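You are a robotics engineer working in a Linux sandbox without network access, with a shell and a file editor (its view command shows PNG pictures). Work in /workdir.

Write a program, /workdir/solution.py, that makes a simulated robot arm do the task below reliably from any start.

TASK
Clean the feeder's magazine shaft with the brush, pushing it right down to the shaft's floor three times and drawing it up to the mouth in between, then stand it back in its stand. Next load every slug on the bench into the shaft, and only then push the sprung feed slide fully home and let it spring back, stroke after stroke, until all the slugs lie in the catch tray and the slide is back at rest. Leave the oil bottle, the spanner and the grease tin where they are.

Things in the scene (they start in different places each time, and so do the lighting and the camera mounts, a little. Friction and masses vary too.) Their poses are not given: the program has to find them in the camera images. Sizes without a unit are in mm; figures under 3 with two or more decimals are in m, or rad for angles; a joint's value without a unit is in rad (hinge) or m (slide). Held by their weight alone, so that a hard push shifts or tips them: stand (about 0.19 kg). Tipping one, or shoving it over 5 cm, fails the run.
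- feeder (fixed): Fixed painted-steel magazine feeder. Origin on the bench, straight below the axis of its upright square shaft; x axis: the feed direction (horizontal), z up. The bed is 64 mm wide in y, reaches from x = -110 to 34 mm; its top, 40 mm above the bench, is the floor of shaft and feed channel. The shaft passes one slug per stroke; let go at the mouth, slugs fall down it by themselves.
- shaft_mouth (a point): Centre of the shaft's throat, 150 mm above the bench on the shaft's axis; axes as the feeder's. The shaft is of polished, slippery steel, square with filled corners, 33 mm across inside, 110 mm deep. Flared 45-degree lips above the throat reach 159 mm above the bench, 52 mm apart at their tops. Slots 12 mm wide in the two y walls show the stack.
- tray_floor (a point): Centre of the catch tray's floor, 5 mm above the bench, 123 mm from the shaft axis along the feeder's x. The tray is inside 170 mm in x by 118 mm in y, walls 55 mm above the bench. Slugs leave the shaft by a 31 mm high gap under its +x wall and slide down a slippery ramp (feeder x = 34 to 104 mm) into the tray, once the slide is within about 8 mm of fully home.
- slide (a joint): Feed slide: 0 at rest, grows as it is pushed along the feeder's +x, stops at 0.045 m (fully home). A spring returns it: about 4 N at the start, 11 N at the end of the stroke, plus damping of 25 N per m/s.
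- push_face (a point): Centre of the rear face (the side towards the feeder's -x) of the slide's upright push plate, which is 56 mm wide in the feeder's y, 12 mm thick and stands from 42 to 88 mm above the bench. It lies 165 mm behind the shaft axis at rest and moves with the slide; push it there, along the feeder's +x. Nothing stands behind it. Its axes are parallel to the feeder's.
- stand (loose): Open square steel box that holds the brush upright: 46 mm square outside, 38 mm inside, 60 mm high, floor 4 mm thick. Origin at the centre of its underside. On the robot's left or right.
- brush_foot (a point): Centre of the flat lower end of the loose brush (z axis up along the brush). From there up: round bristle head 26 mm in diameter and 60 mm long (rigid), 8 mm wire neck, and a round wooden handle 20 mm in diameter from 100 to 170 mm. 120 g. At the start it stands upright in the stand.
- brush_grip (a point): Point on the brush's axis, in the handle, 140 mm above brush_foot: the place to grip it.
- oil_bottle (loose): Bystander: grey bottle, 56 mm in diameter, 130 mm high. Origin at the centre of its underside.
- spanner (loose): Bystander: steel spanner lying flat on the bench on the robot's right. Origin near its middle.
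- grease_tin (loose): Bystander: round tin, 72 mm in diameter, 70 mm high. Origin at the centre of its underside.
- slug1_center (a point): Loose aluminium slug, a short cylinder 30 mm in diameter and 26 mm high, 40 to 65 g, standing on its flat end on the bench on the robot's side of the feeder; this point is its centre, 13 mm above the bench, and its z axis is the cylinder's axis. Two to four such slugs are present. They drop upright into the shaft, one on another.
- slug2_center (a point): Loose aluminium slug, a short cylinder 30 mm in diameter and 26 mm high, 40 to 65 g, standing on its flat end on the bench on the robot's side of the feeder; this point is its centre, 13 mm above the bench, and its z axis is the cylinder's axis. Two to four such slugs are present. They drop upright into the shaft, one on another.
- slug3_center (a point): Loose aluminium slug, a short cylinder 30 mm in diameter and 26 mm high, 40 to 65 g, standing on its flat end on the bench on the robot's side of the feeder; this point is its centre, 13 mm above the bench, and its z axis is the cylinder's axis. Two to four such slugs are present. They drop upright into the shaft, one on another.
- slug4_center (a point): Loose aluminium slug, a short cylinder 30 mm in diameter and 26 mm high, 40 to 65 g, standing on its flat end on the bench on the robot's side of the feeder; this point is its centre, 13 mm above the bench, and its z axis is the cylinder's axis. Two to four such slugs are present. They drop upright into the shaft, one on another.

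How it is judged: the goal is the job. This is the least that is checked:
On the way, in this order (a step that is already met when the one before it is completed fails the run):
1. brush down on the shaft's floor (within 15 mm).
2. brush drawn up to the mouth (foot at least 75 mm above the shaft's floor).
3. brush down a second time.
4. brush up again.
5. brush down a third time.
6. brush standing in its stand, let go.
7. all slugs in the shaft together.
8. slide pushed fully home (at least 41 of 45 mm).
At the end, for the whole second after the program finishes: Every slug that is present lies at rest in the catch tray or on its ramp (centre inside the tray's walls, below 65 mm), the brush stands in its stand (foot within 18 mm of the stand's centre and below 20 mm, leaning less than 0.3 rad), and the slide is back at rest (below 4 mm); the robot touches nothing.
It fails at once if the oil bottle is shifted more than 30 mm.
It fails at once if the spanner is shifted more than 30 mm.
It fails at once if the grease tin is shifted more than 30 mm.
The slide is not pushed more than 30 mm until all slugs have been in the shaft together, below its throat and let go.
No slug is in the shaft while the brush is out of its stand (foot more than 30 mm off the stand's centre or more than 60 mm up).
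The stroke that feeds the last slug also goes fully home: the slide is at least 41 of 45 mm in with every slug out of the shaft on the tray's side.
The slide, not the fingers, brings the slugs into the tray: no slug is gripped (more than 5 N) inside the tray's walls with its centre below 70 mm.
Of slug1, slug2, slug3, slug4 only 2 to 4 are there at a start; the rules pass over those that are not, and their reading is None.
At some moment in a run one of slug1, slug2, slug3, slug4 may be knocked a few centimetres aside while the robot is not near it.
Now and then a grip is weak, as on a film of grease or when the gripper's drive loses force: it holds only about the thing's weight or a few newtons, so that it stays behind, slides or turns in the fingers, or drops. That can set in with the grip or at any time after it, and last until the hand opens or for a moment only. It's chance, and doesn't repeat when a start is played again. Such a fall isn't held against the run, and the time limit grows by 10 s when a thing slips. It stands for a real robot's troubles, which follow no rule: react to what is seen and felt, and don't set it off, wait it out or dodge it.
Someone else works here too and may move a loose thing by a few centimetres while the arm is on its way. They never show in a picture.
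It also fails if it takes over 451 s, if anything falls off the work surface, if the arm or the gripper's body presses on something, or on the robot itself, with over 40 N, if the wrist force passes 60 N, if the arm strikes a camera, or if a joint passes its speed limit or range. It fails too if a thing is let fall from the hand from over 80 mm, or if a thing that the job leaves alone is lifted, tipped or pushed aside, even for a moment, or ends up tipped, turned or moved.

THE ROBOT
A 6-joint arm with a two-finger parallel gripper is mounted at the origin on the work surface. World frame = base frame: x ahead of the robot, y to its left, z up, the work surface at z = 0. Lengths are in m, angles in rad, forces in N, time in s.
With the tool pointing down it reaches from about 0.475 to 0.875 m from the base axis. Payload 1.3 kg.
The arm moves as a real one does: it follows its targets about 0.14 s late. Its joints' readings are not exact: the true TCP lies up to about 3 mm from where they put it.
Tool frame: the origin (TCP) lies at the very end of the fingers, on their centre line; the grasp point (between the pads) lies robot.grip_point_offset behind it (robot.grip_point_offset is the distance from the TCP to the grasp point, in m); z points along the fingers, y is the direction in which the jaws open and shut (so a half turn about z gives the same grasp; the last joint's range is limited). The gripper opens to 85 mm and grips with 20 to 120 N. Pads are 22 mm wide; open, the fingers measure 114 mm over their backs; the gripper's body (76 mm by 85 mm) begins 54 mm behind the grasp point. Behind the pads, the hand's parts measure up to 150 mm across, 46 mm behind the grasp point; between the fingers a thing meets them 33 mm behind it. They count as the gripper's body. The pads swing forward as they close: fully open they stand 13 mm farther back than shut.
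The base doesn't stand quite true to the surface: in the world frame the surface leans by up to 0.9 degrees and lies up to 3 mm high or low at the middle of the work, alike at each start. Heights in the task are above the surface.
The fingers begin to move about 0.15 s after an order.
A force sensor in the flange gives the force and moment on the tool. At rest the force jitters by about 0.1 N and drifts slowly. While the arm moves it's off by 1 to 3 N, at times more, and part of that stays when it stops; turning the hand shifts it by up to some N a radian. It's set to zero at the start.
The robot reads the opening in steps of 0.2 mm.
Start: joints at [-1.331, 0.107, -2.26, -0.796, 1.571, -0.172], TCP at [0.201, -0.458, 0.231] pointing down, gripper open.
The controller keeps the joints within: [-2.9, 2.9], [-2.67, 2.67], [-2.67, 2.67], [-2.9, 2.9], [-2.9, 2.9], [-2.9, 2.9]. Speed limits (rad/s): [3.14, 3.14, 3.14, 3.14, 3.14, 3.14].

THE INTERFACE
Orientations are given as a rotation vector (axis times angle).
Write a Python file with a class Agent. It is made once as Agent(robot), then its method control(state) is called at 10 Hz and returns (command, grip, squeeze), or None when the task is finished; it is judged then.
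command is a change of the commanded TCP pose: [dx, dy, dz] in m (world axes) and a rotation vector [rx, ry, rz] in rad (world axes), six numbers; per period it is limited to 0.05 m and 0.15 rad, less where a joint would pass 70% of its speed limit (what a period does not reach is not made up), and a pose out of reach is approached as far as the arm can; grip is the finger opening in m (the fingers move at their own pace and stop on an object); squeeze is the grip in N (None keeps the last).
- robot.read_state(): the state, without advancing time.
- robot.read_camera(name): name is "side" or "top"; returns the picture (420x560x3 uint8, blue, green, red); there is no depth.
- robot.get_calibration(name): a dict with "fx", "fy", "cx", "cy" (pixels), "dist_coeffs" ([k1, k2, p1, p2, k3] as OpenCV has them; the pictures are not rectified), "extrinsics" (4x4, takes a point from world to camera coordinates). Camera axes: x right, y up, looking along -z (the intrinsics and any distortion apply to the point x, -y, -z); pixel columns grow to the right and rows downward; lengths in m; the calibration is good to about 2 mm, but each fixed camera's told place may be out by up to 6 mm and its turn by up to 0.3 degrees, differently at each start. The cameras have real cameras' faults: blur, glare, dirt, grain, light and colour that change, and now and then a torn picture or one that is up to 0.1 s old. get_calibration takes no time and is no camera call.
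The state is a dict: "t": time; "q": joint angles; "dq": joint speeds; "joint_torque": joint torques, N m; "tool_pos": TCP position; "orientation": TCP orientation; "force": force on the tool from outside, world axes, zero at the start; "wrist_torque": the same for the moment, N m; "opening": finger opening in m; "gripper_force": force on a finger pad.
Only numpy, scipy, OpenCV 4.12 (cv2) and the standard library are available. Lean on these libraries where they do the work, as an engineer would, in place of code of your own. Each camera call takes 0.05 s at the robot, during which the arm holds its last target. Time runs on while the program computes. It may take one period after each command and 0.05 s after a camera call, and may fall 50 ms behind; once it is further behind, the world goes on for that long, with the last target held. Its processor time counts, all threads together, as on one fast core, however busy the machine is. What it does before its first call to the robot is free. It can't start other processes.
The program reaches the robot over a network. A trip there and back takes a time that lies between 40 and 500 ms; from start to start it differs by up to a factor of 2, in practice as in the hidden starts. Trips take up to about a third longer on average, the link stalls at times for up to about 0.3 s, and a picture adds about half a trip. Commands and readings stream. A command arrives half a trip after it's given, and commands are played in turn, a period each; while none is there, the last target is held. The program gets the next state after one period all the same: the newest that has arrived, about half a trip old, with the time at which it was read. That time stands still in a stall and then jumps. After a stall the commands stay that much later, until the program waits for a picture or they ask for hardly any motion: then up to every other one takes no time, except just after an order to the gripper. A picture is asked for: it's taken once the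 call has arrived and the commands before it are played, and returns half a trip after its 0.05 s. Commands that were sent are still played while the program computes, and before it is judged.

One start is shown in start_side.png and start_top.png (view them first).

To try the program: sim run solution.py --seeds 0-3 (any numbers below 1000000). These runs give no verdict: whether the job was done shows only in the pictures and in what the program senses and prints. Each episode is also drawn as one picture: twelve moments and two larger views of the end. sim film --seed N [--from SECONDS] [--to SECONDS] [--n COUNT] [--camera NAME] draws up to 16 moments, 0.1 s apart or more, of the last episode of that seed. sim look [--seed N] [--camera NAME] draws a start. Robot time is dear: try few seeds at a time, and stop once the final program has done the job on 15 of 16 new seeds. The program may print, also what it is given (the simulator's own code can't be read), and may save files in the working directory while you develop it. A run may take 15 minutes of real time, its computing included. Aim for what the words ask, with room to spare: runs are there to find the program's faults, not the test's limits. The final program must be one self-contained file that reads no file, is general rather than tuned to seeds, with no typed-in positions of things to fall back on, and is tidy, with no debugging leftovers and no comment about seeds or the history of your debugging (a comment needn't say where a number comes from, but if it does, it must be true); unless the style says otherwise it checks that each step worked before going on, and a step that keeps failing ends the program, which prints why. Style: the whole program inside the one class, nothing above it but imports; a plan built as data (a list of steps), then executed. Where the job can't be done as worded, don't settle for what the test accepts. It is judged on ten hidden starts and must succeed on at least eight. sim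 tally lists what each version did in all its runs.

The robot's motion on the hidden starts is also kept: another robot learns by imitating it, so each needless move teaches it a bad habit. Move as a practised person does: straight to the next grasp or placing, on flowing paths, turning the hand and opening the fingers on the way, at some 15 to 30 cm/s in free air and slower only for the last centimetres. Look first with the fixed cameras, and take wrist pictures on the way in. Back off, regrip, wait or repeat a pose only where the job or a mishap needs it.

View /workdir/start_side.png

View /workdir/start_top.png

```bash
cd /workdir; ls -la; sim --help; sim run --help; sim look --help; sim film --help; nproc; python3 -V
```

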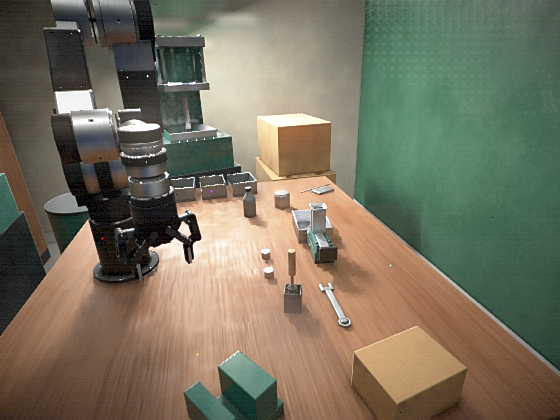

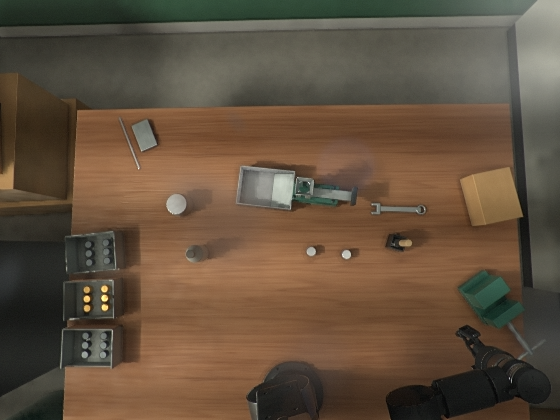

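```text
total 668
drwxr-xr-x  3 agent agent   4096 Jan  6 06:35 .
drwxr-xr-x 23 root  root    4096 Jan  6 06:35 ..
drwxr-xr-x  2 agent agent   4096 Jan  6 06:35 pics
-rw-r--r--  1 agent agent 374059 Jan  1  1970 start_side.png
-rw-r--r--  1 agent agent 294356 Jan  1  1970 start_top.png
usage: sim [-h] {run,look,film,tally} ...

positional arguments:
  {run,look,film,tally}

options:
  -h, --help            show this help message and exit
usage: sim run [-h] [--seeds SEEDS] [--film] program

positional arguments:
  program

options:
  -h, --help     show this help message and exit
  --seeds SEEDS
  --film
usage: sim look [-h] [--seed SEED] [--camera CAMERA]

options:
  -h, --help       show this help message and exit
  --seed SEED
  --camera CAMERA
usage: sim film [-h] [--seed SEED] [--from START] [--to STOP] [--n N]
                [--camera CAMERA]

options:
  -h, --help       show this help message and exit
  --seed SEED
  --from START
  --to STOP
  --n N
  --camera CAMERA
4
Python 3.13.15
```

```bash
cd /workdir; for s in 0 1; do sim look --seed $s; done; sim look --seed 2 --camera top; ls -la pics; sim tally
```

```text
picture: /workdir/pics/look_1.png
picture: /workdir/pics/look_2.png
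picture: /workdir/pics/look_3.png
total 1060
drwxr-xr-x 2 agent agent   4096 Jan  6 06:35 .
drwxr-xr-x 3 agent agent   4096 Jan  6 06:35 ..
-rw-r--r-- 1 agent agent 277216 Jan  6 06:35 look_1.png
-rw-r--r-- 1 agent agent 310062 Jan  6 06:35 look_2.png
-rw-r--r-- 1 agent agent 483583 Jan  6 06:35 look_3.png
no runs yet
```

View /workdir/pics/look_1.png

View /workdir/pics/look_2.png

View /workdir/pics/look_3.png

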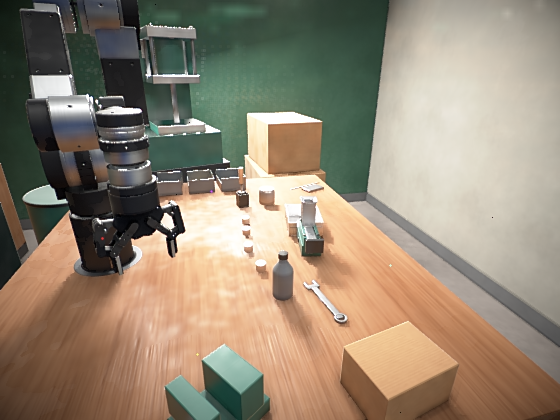

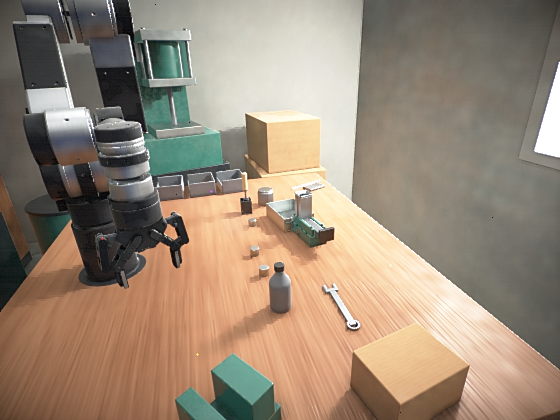

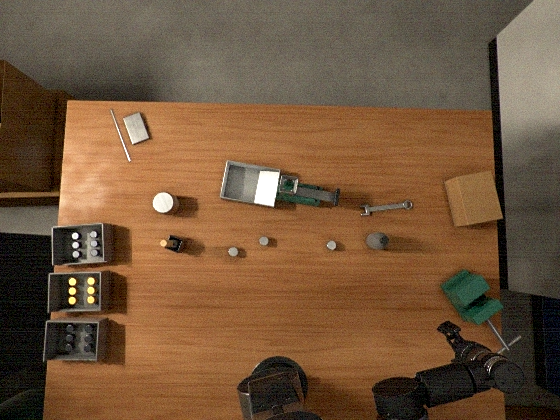

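```bash
cd /workdir; mkdir -p data; cat > probe.py <<'E'
import numpy as np, pickle, time, os, glob
class Agent:
    def __init__(s, robot):
        s.r=robot
    def control(s, st):
        r=s.r
        d={'cal':{n:r.get_calibration(n) for n in('top','side')},'st':st,'top':[],'side':[]}
        ts=[]
        for i in range(4):
            for n in('top','side'):
                d[n].append(r.read_camera(n)); ts.append(r.read_state()['t'])
        k=len(glob.glob('/workdir/data/p*.pkl'))
        pickle.dump(d,open('/workdir/data/p%02d.pkl'%k,'wb'))
        print(k,np.round(ts,2),r.grip_point_offset,[a for a in dir(r) if a[0]!='_'])
        if k==0: print(d['cal'],st)
        return None
E
time sim run probe.py --seeds 0-1; ls data
```

```text
seed 0: ran (5.91 s)
  peaks (forces smoothed over 0.04 s; joint_speed as a share of its limit): {'wrist_N': 0.06, 'joint_speed': 0.0}
  printed:
    1 [0.39 0.96 1.57 2.13 2.71 3.28 3.85 4.43] 0.0187 ['IKError', 'get_calibration', 'grip_point_offset', 'read_camera', 'read_state']
seed 1: ran (5.87 s)
  peaks (forces smoothed over 0.04 s; joint_speed as a share of its limit): {'wrist_N': 0.06, 'joint_speed': 0.0}
  printed:
    0 [0.41 0.97 1.55 2.12 2.7  3.28 3.83 4.41] 0.0187 ['IKError', 'get_calibration', 'grip_point_offset', 'read_camera', 'read_state']
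    {'top': {'fx': 378.0991666666667, 'fy': 377.6208333333334, 'cx': 283.57166666666666, 'cy': 209.75083333333333, 'dist_coeffs': array([-0.0562 ,  0.06441,  0.0006 ,  0.00081, -0.02084]), 'extrinsics': array([[-0.02040405, -0.99978473,  0.00376503,  0.01525782],
           [ 0.99517625, -0.01994827,  0.09605359, -0.57268343],
           [-0.09595781,  0.00570675,  0.99536904, -1.22283135],
           [ 0.        ,  0.        ,  0.        ,  1.        ]])}, 'side': {'fx': 334.16249999999997, 'fy': 334.16249999999997, 'cx': 284.925, 'cy': 211.51250000000002, 'dist_coeffs': array([0., 0., 0., 0., 0.]), 'extrinsics': array([[ 0.96360407, -0.26479929, -0.03672233, -0.54445829],
           [ 0.14136682,  0.38813864,  0.91069414, -0.18347602],
           [-0.22689781, -0.8827399 ,  0.41144581, -1.05886318],
           [ 0.        ,  0.        ,  0.        ,  1.        ]])}} {'t': 0.0, 'q': array([-1.33062198,  0.10686797, -2.26670134, -0.79024166,  1.57076987,
           -0.17249474]), 'dq': array([-2.08042987e-04,  1.71162053e-04, -1.58500130e-03,  8.91489973e-05,
            2.52322241e-03,  1.52175080e-03]), 'joint_torque': array([ 4.63739704e-01, -3.30418673e+01,  2.20212062e+01, -5.44295423e+00,
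            3.74623143e-02,  2.43022379e-02]), 'tool_pos': array([ 0.19943506, -0.45350784,  0.22686581]), 'orientation': array([-2.62226341,  1.71451666,  0.014371  ]), 'force': array([0., 0., 0.]), 'wrist_torque': array([0.0065754 , 0.00438335, 0.00247768]), 'gripper_force': 0.0, 'opening': 0.085484}
2 run
p00.pkl
p01.pkl

real	0m6.068s
user	0m0.024s
sys	0m0.008s
```

```bash
cd /workdir; rm data/*; cat > probe.py <<'E'
import numpy as np, pickle
class Agent:
    def __init__(s, robot):
        s.r=robot
    def control(s, st):
        r=s.r
        d={'cal':{n:r.get_calibration(n) for n in('top','side')},'st':st,'top':[],'side':[]}
        for i in range(2):
            for n in('top','side'):
                d[n].append(r.read_camera(n))
        k=int(abs(d['cal']['top']['extrinsics'].sum())*1e7)%1000000
        pickle.dump(d,open('/workdir/data/h%d.pkl'%k,'wb'))
        print('KEY',k,r.read_state()['t'])
        return None
E
sim run probe.py --seeds 0-23 > out.txt; python3 - <<'E'
import re,os
t=open('out.txt').read()
for s,k,tt in re.findall(r'seed (\d+):.*?KEY (\d+) (\S+)',t,re.S):
    os.rename(f'data/h{k}.pkl',f'data/s{int(s):02d}.pkl'); print(s,tt,end='; ')
E
cat > mont.py <<'E'
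import pickle,cv2,numpy as np,glob
fs=sorted(glob.glob('data/s*.pkl'))
for j in range(2):
  T=[];S=[]
  for f in fs[12*j:12*j+12]:
    d=pickle.load(open(f,'rb'))
    a=cv2.resize(d['top'][0][135:295,130:450],None,fx=2,fy=2,interpolation=cv2.INTER_CUBIC); cv2.putText(a,f[6:8],(5,20),0,.7,(0,255,255),2);T.append(a)
    a=cv2.resize(d['side'][0][160:340,200:380],None,fx=2.5,fy=2.5,interpolation=cv2.INTER_CUBIC); cv2.putText(a,f[6:8],(5,20),0,.7,(0,255,255),2);S.append(a)
  cv2.imwrite(f'mt{j}.png',np.vstack([np.hstack(T[i:i+3]) for i in range(0,12,3)]))
  cv2.imwrite(f'ms{j}.png',np.vstack([np.hstack(S[i:i+4]) for i in range(0,12,4)]))
for f in fs[:6]:
    d=pickle.load(open(f,'rb'))
    for n in d['cal']:
        E=np.linalg.inv(d['cal'][n]['extrinsics']);print(n,E[:3,3].round(3),(-E[:3,2]).round(3),d['cal'][n]['fx'])
E
python3 mont.py
```

```text
0 2.1333; 1 2.1167; 2 1.5833; 3 1.9333; 4 1.725; 5 2.2333; 6 2.2083; 7 1.8833; 8 2.2; 9 2.35; 10 2.0667; 11 2.1083; 12 1.6417; 13 2.1333; 14 2.675; 15 1.8917; 16 2.575; 17 1.5833; 18 2.7667; 19 1.6083; 20 1.625; 21 2.2167; 22 1.9667; 23 1.8333; top [0.471 0.    1.25 ] [ 0.088 -0.008 -0.996] 378.0991666666667
side [ 0.311 -1.022  0.567] [ 0.23   0.888 -0.398] 334.16249999999997
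top [0.453 0.011 1.272] [ 0.096 -0.006 -0.995] 378.0991666666667
side [ 0.31  -1.008  0.583] [ 0.227  0.883 -0.411] 334.16249999999997
top [0.464 0.027 1.279] [ 0.092 -0.03  -0.995] 378.0991666666667
side [ 0.308 -1.004  0.605] [ 0.243  0.869 -0.431] 334.16249999999997
top [0.478 0.011 1.277] [ 0.062  0.005 -0.998] 378.0991666666667
side [ 0.29  -0.999  0.568] [ 0.241  0.885 -0.399] 334.16249999999997
top [ 0.455 -0.002  1.273] [ 0.101  0.013 -0.995] 378.0991666666667
side [ 0.326 -1.036  0.597] [ 0.191  0.89  -0.413] 334.16249999999997
top [0.465 0.022 1.262] [ 0.082 -0.024 -0.996] 378.0991666666667
side [ 0.293 -1.01   0.587] [ 0.235  0.888 -0.394] 334.16249999999997
```

View /workdir/mt0.png

View /workdir/ms0.png

View /workdir/mt1.png

View /workdir/ms1.png

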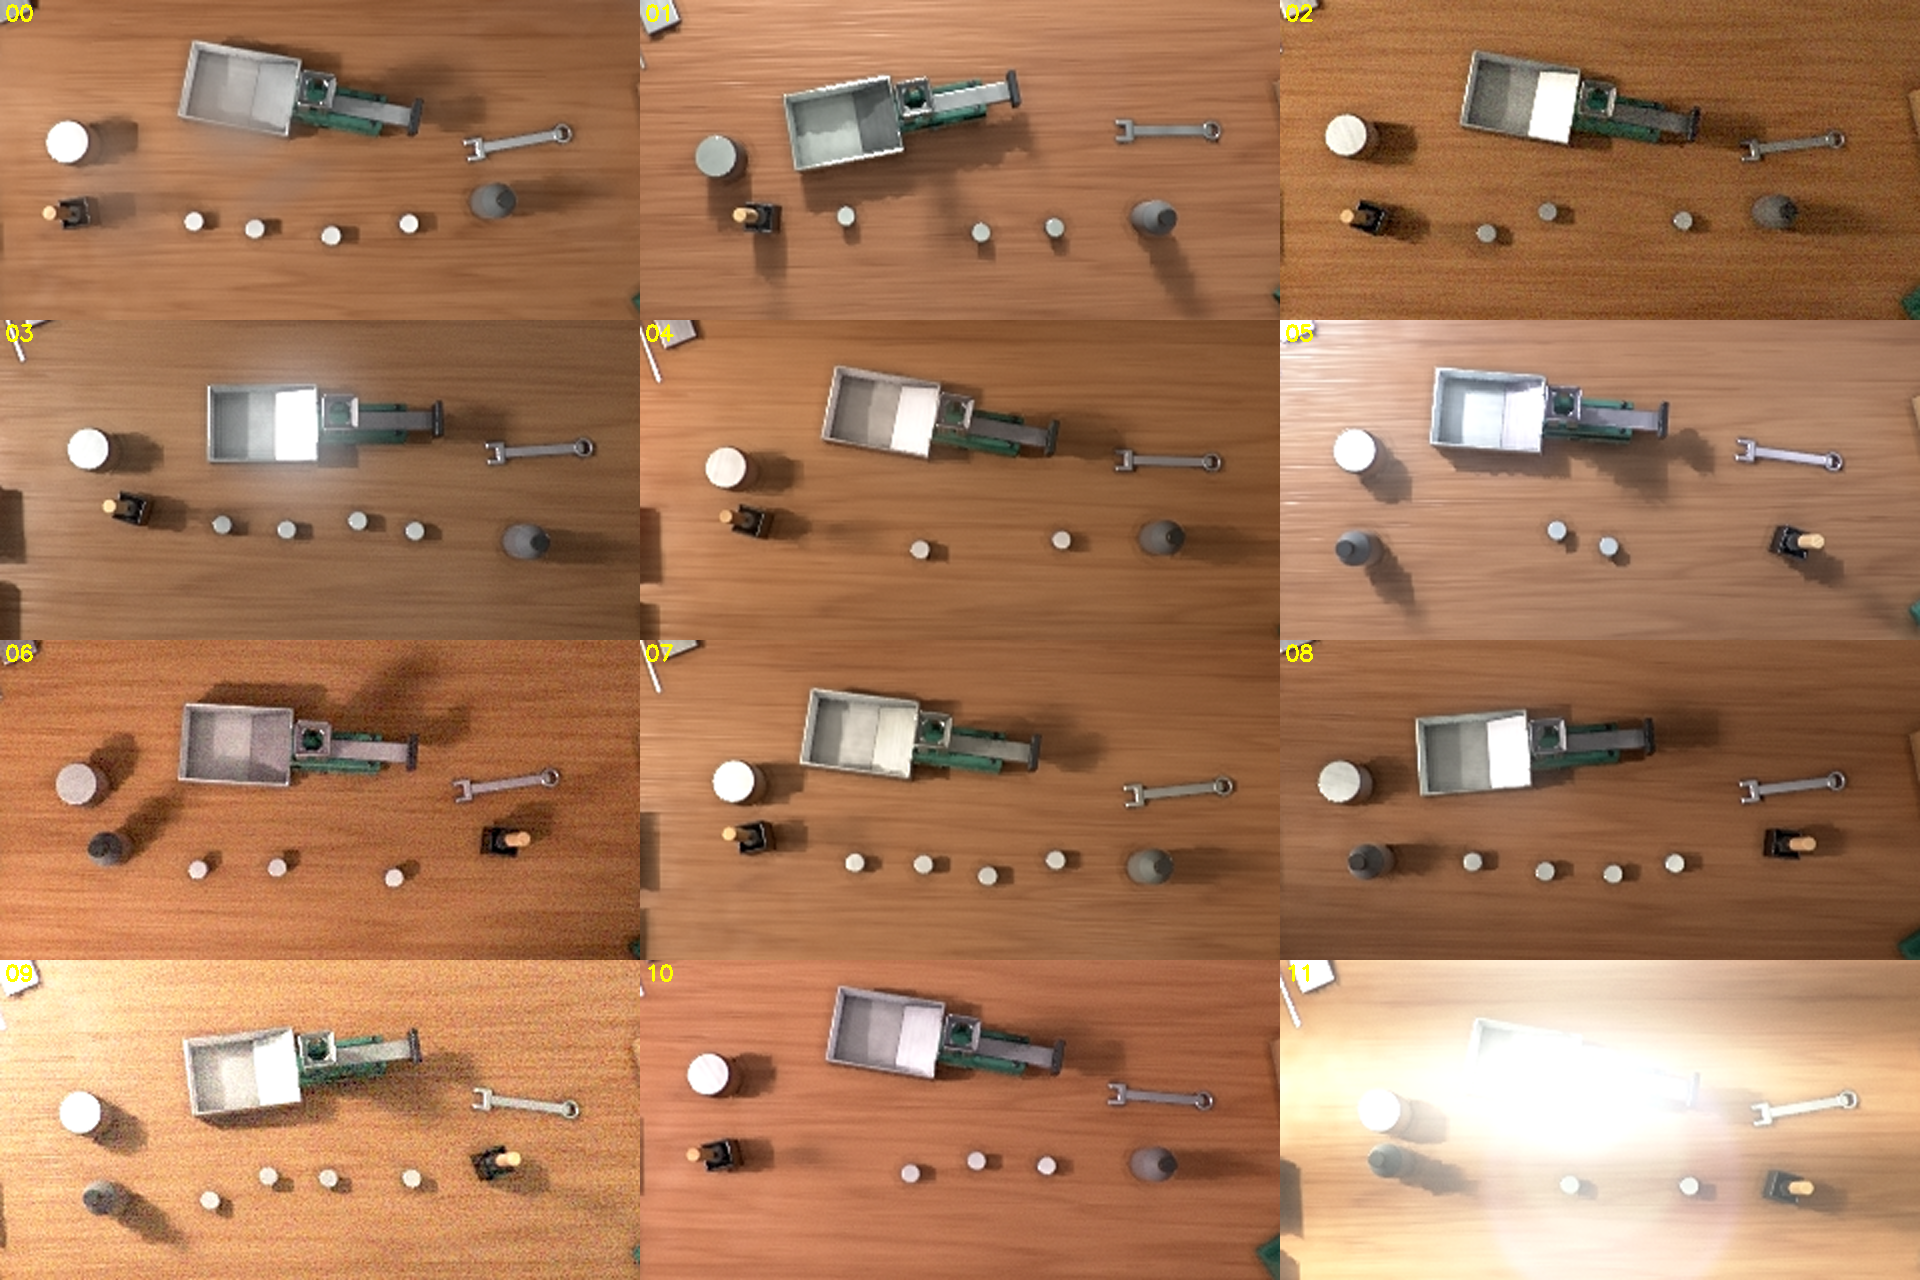

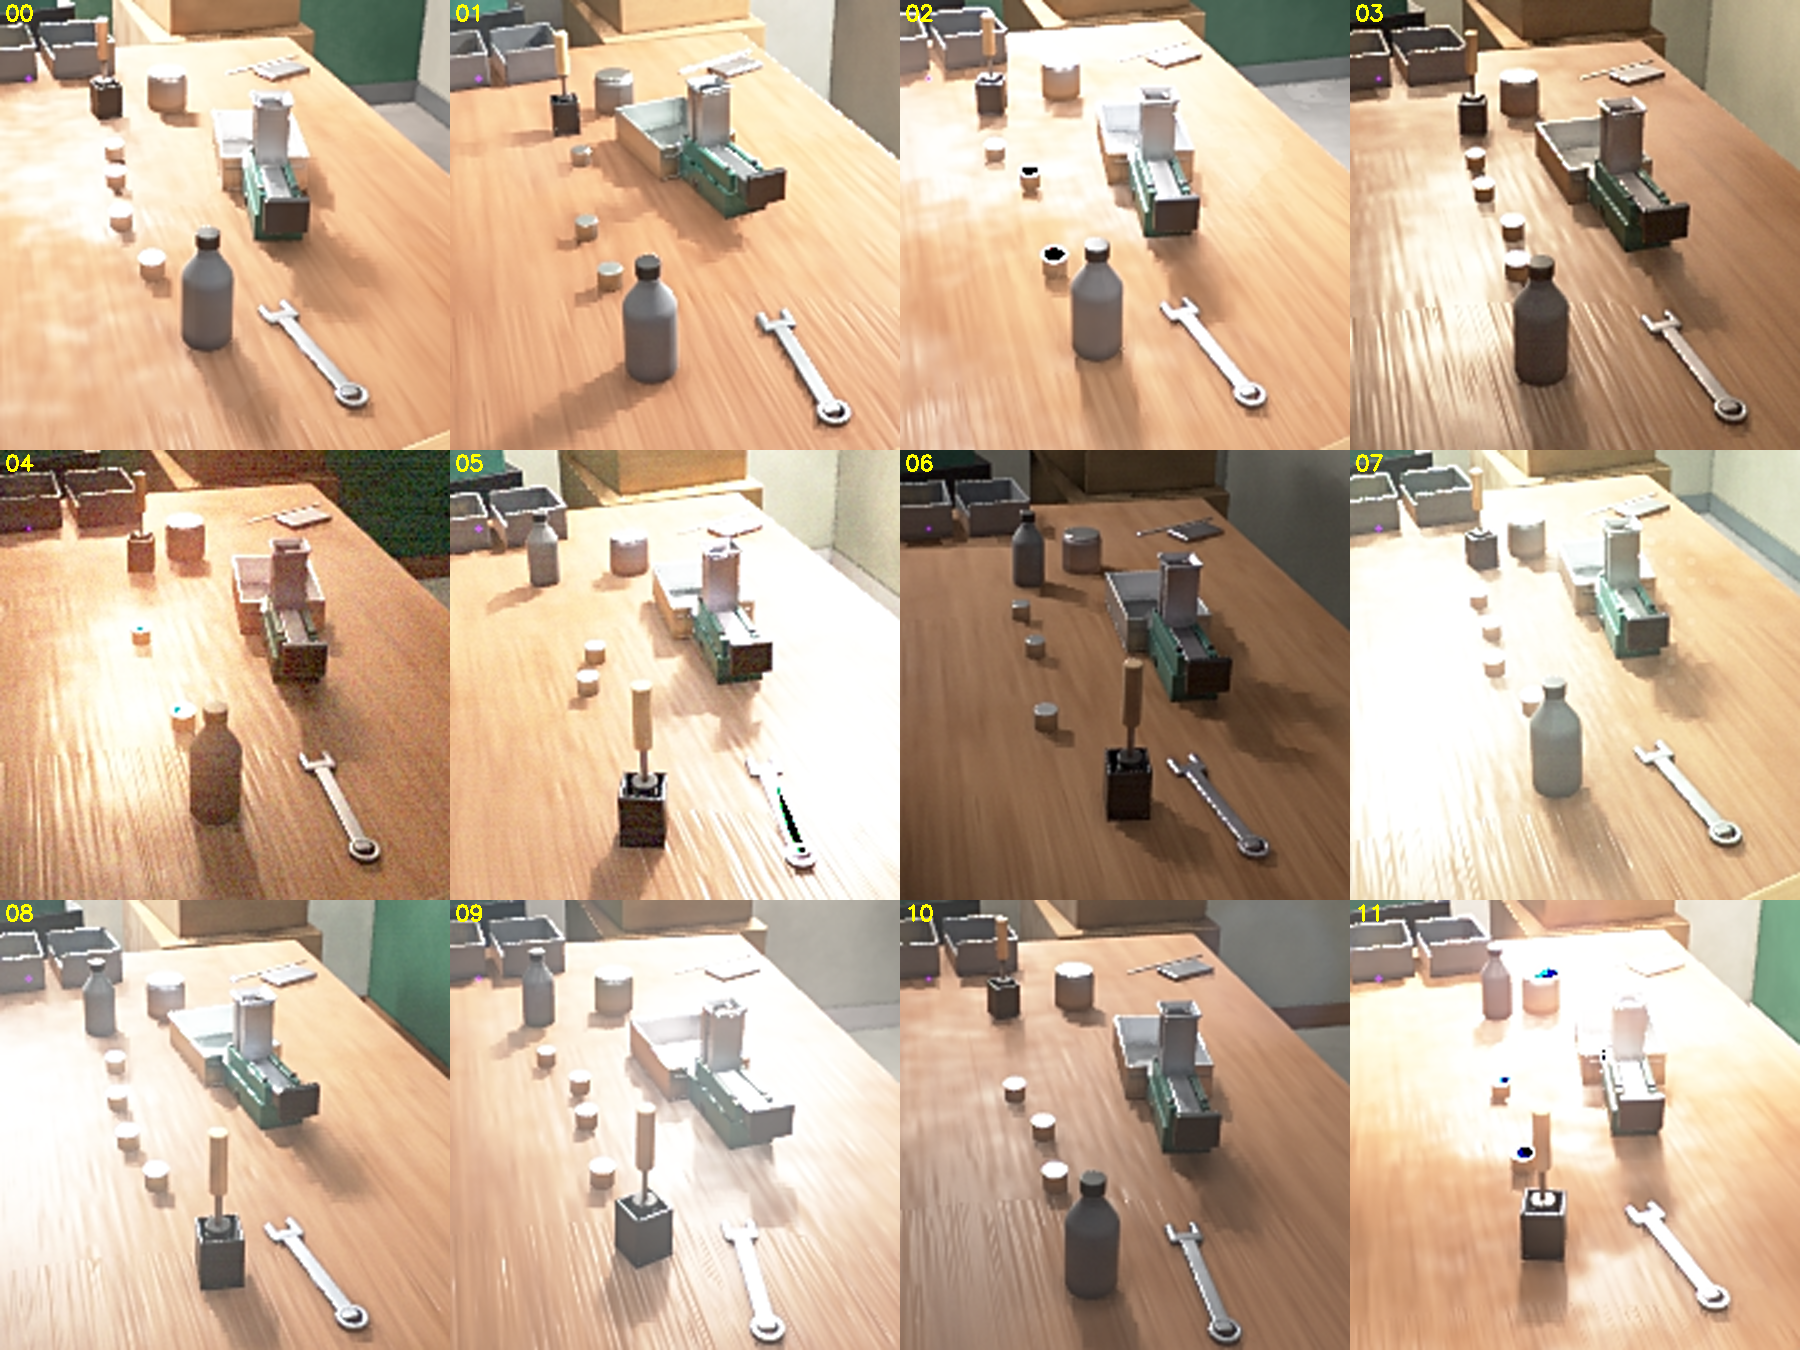

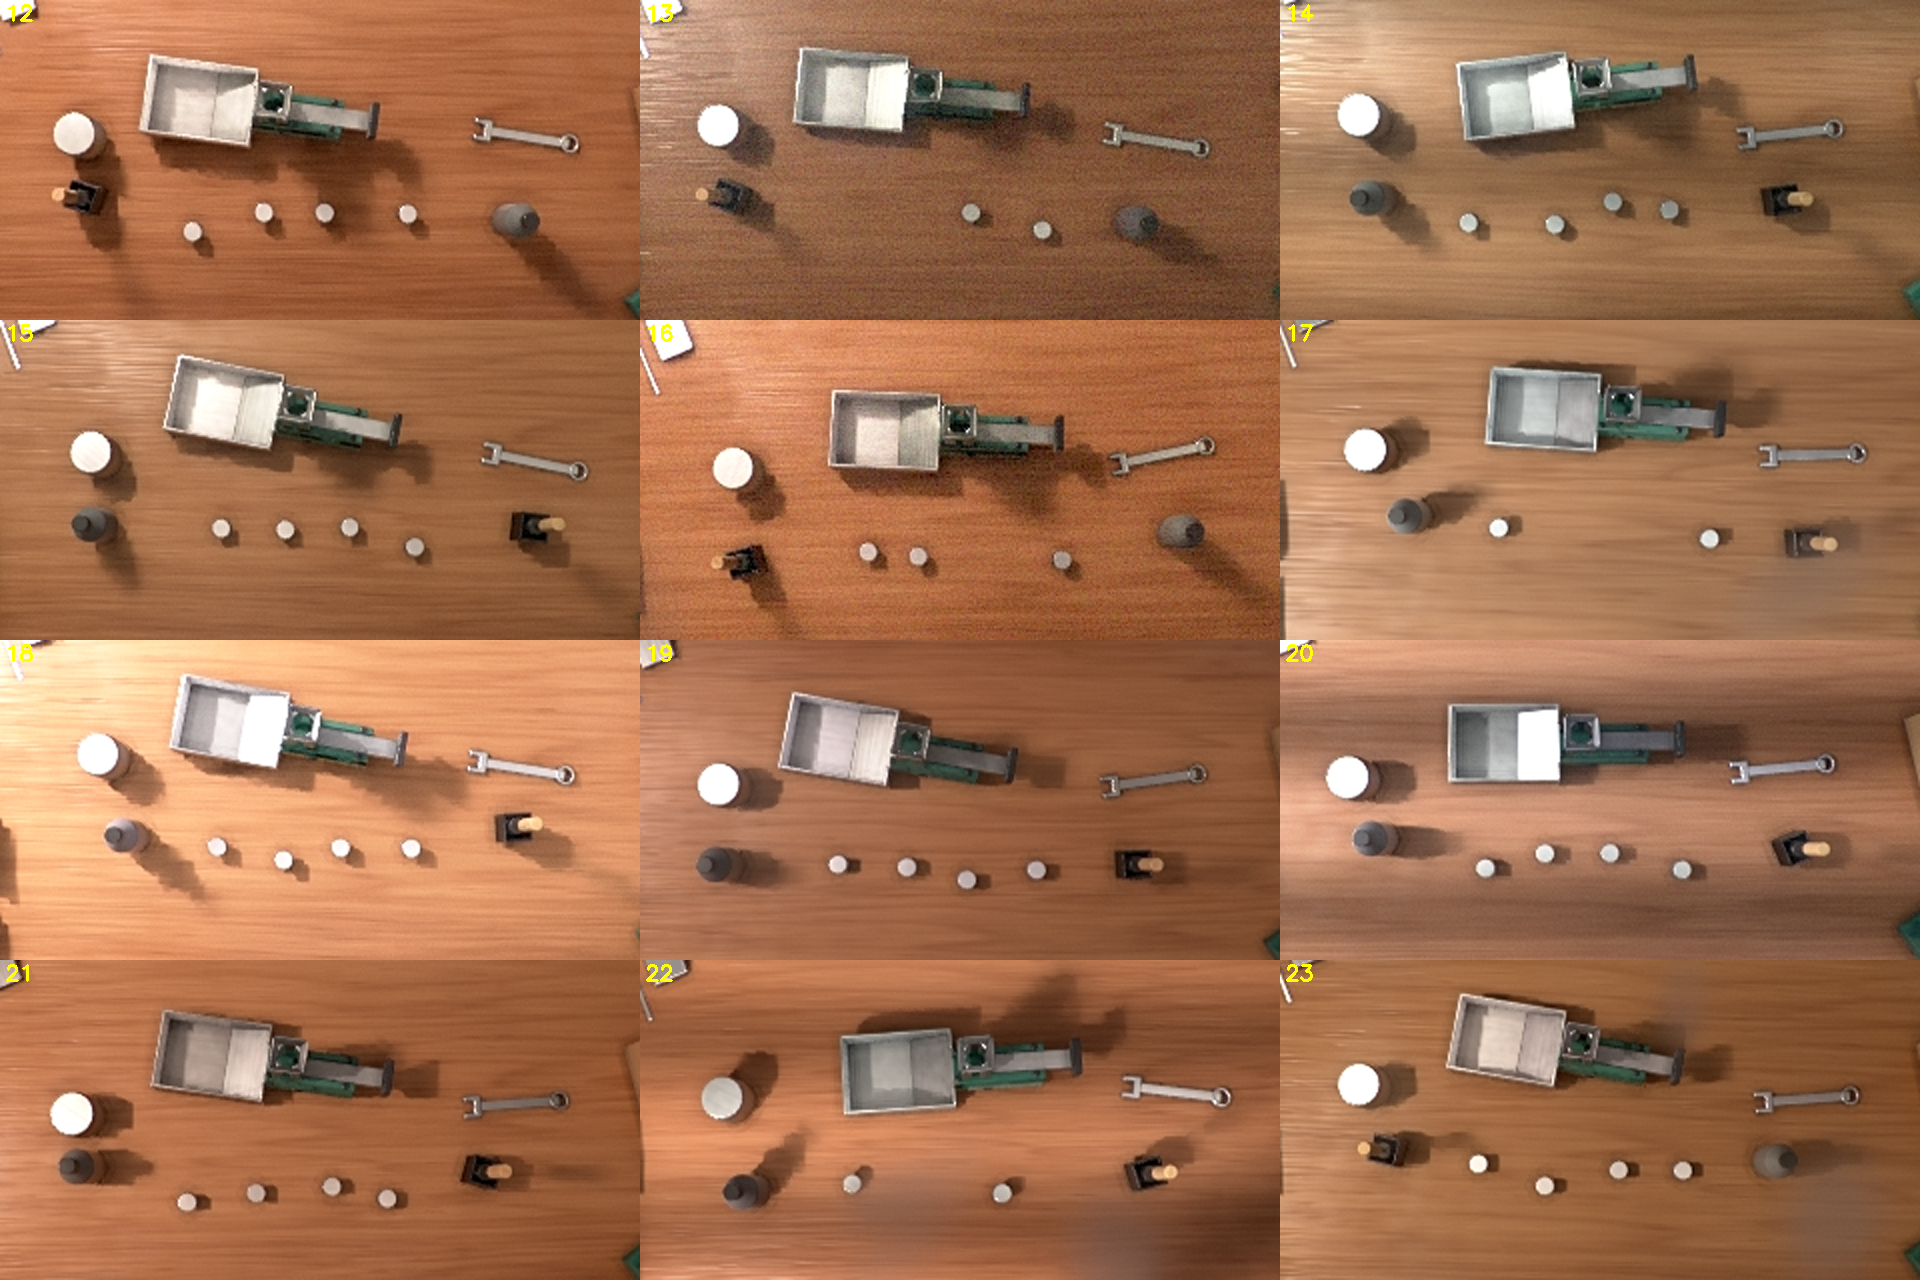

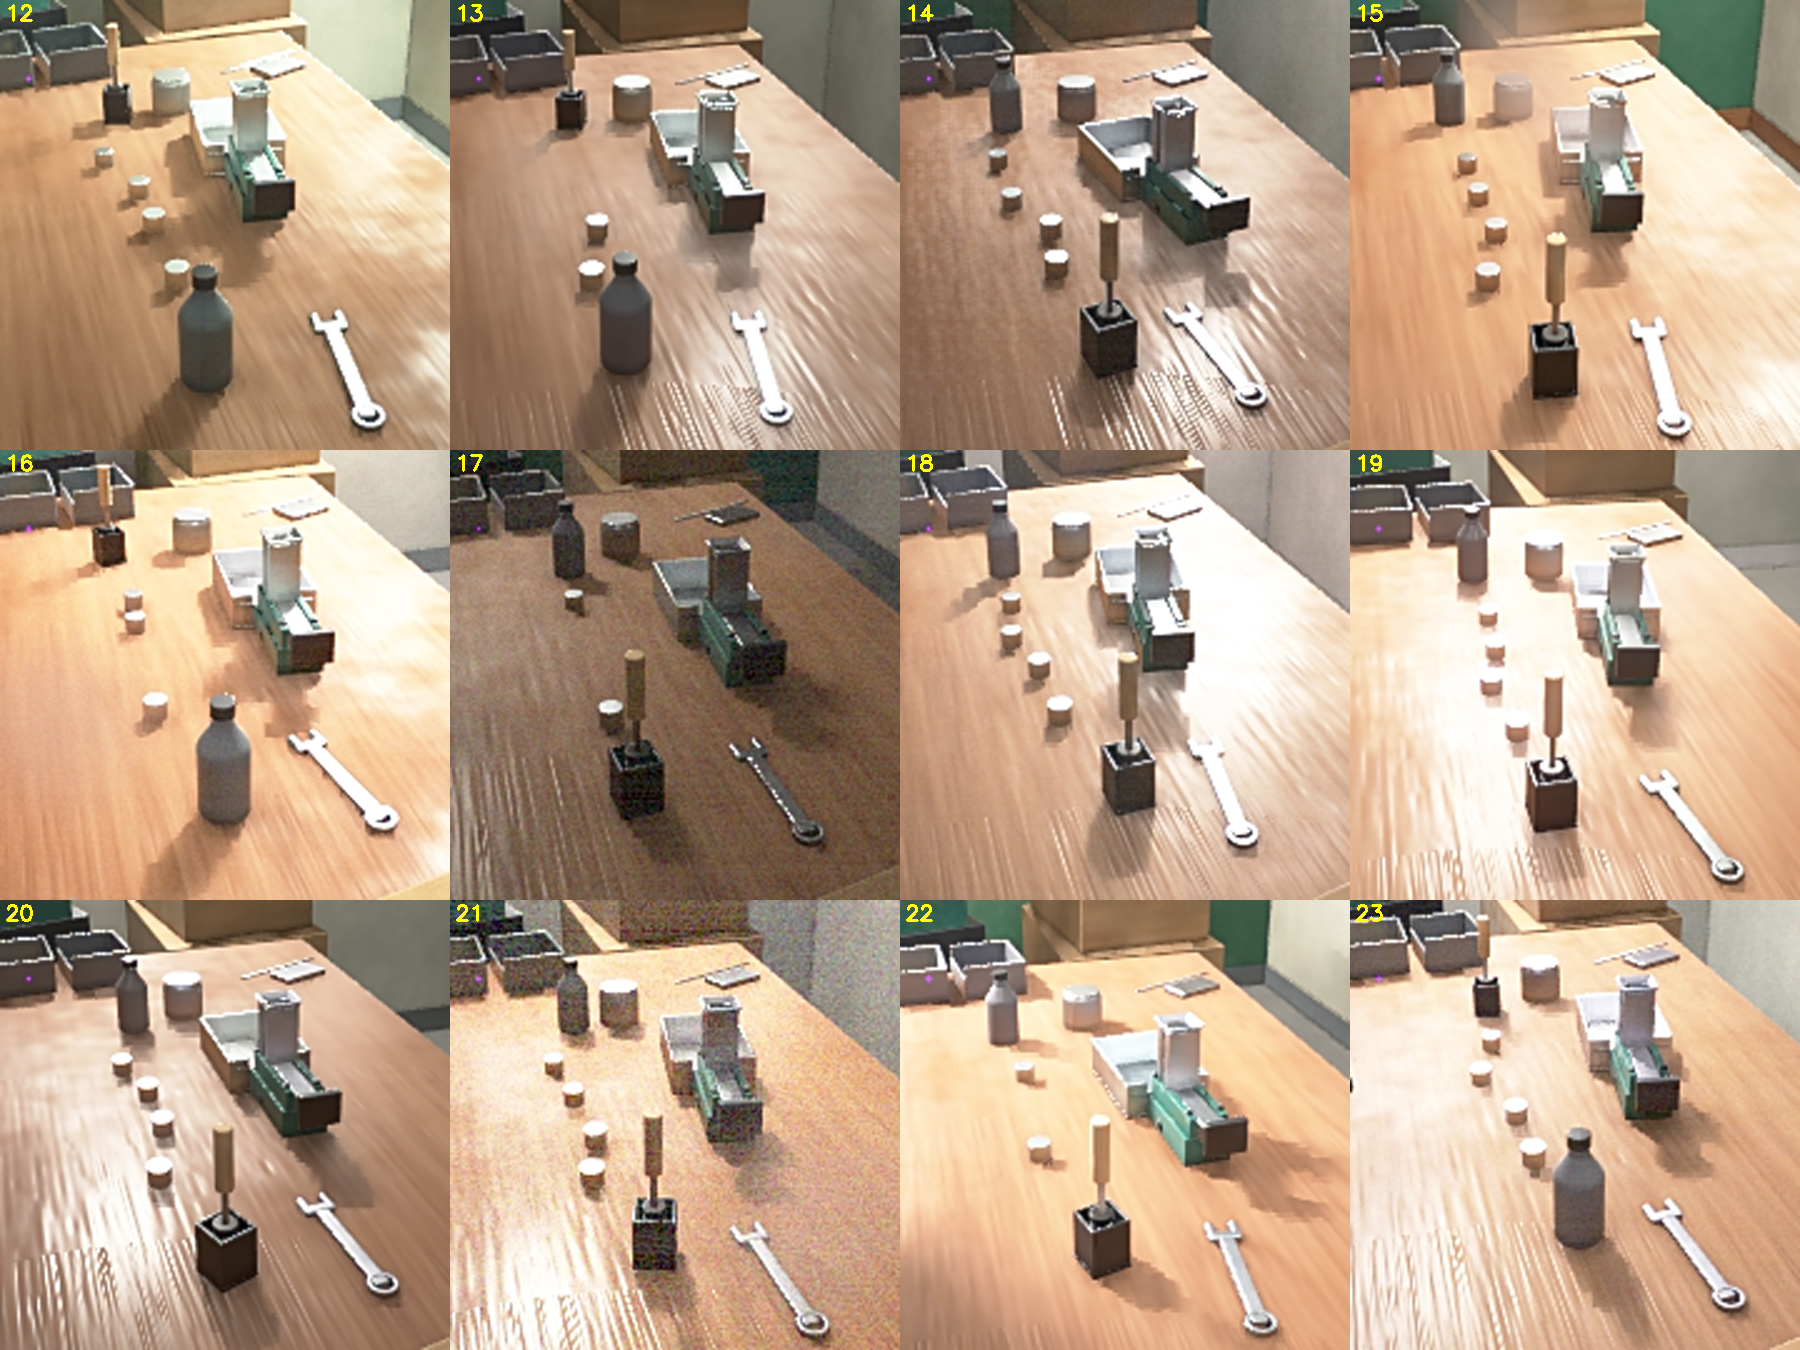

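```bash
cd /workdir; cat > z.py <<'E'
import pickle,cv2,numpy as np
R=[]
for s in (1,7,11):
    d=pickle.load(open(f'data/s{s:02d}.pkl','rb'))
    a=np.mean(d['top'],0)
    b=np.mean(d['side'],0)
    if s==11: a=255*(a/255)**4;b=255*(b/255)**2
    a=cv2.resize(a[145:225,195:350],None,fx=7,fy=7,interpolation=cv2.INTER_CUBIC)
    b=cv2.resize(b[185:265,255:345],None,fx=7,fy=7,interpolation=cv2.INTER_CUBIC)
    R.append(np.hstack([a,b]))
cv2.imwrite('z.png',np.vstack(R).clip(0,255).astype('u1'))
E
python3 z.py
```

View /workdir/z.png

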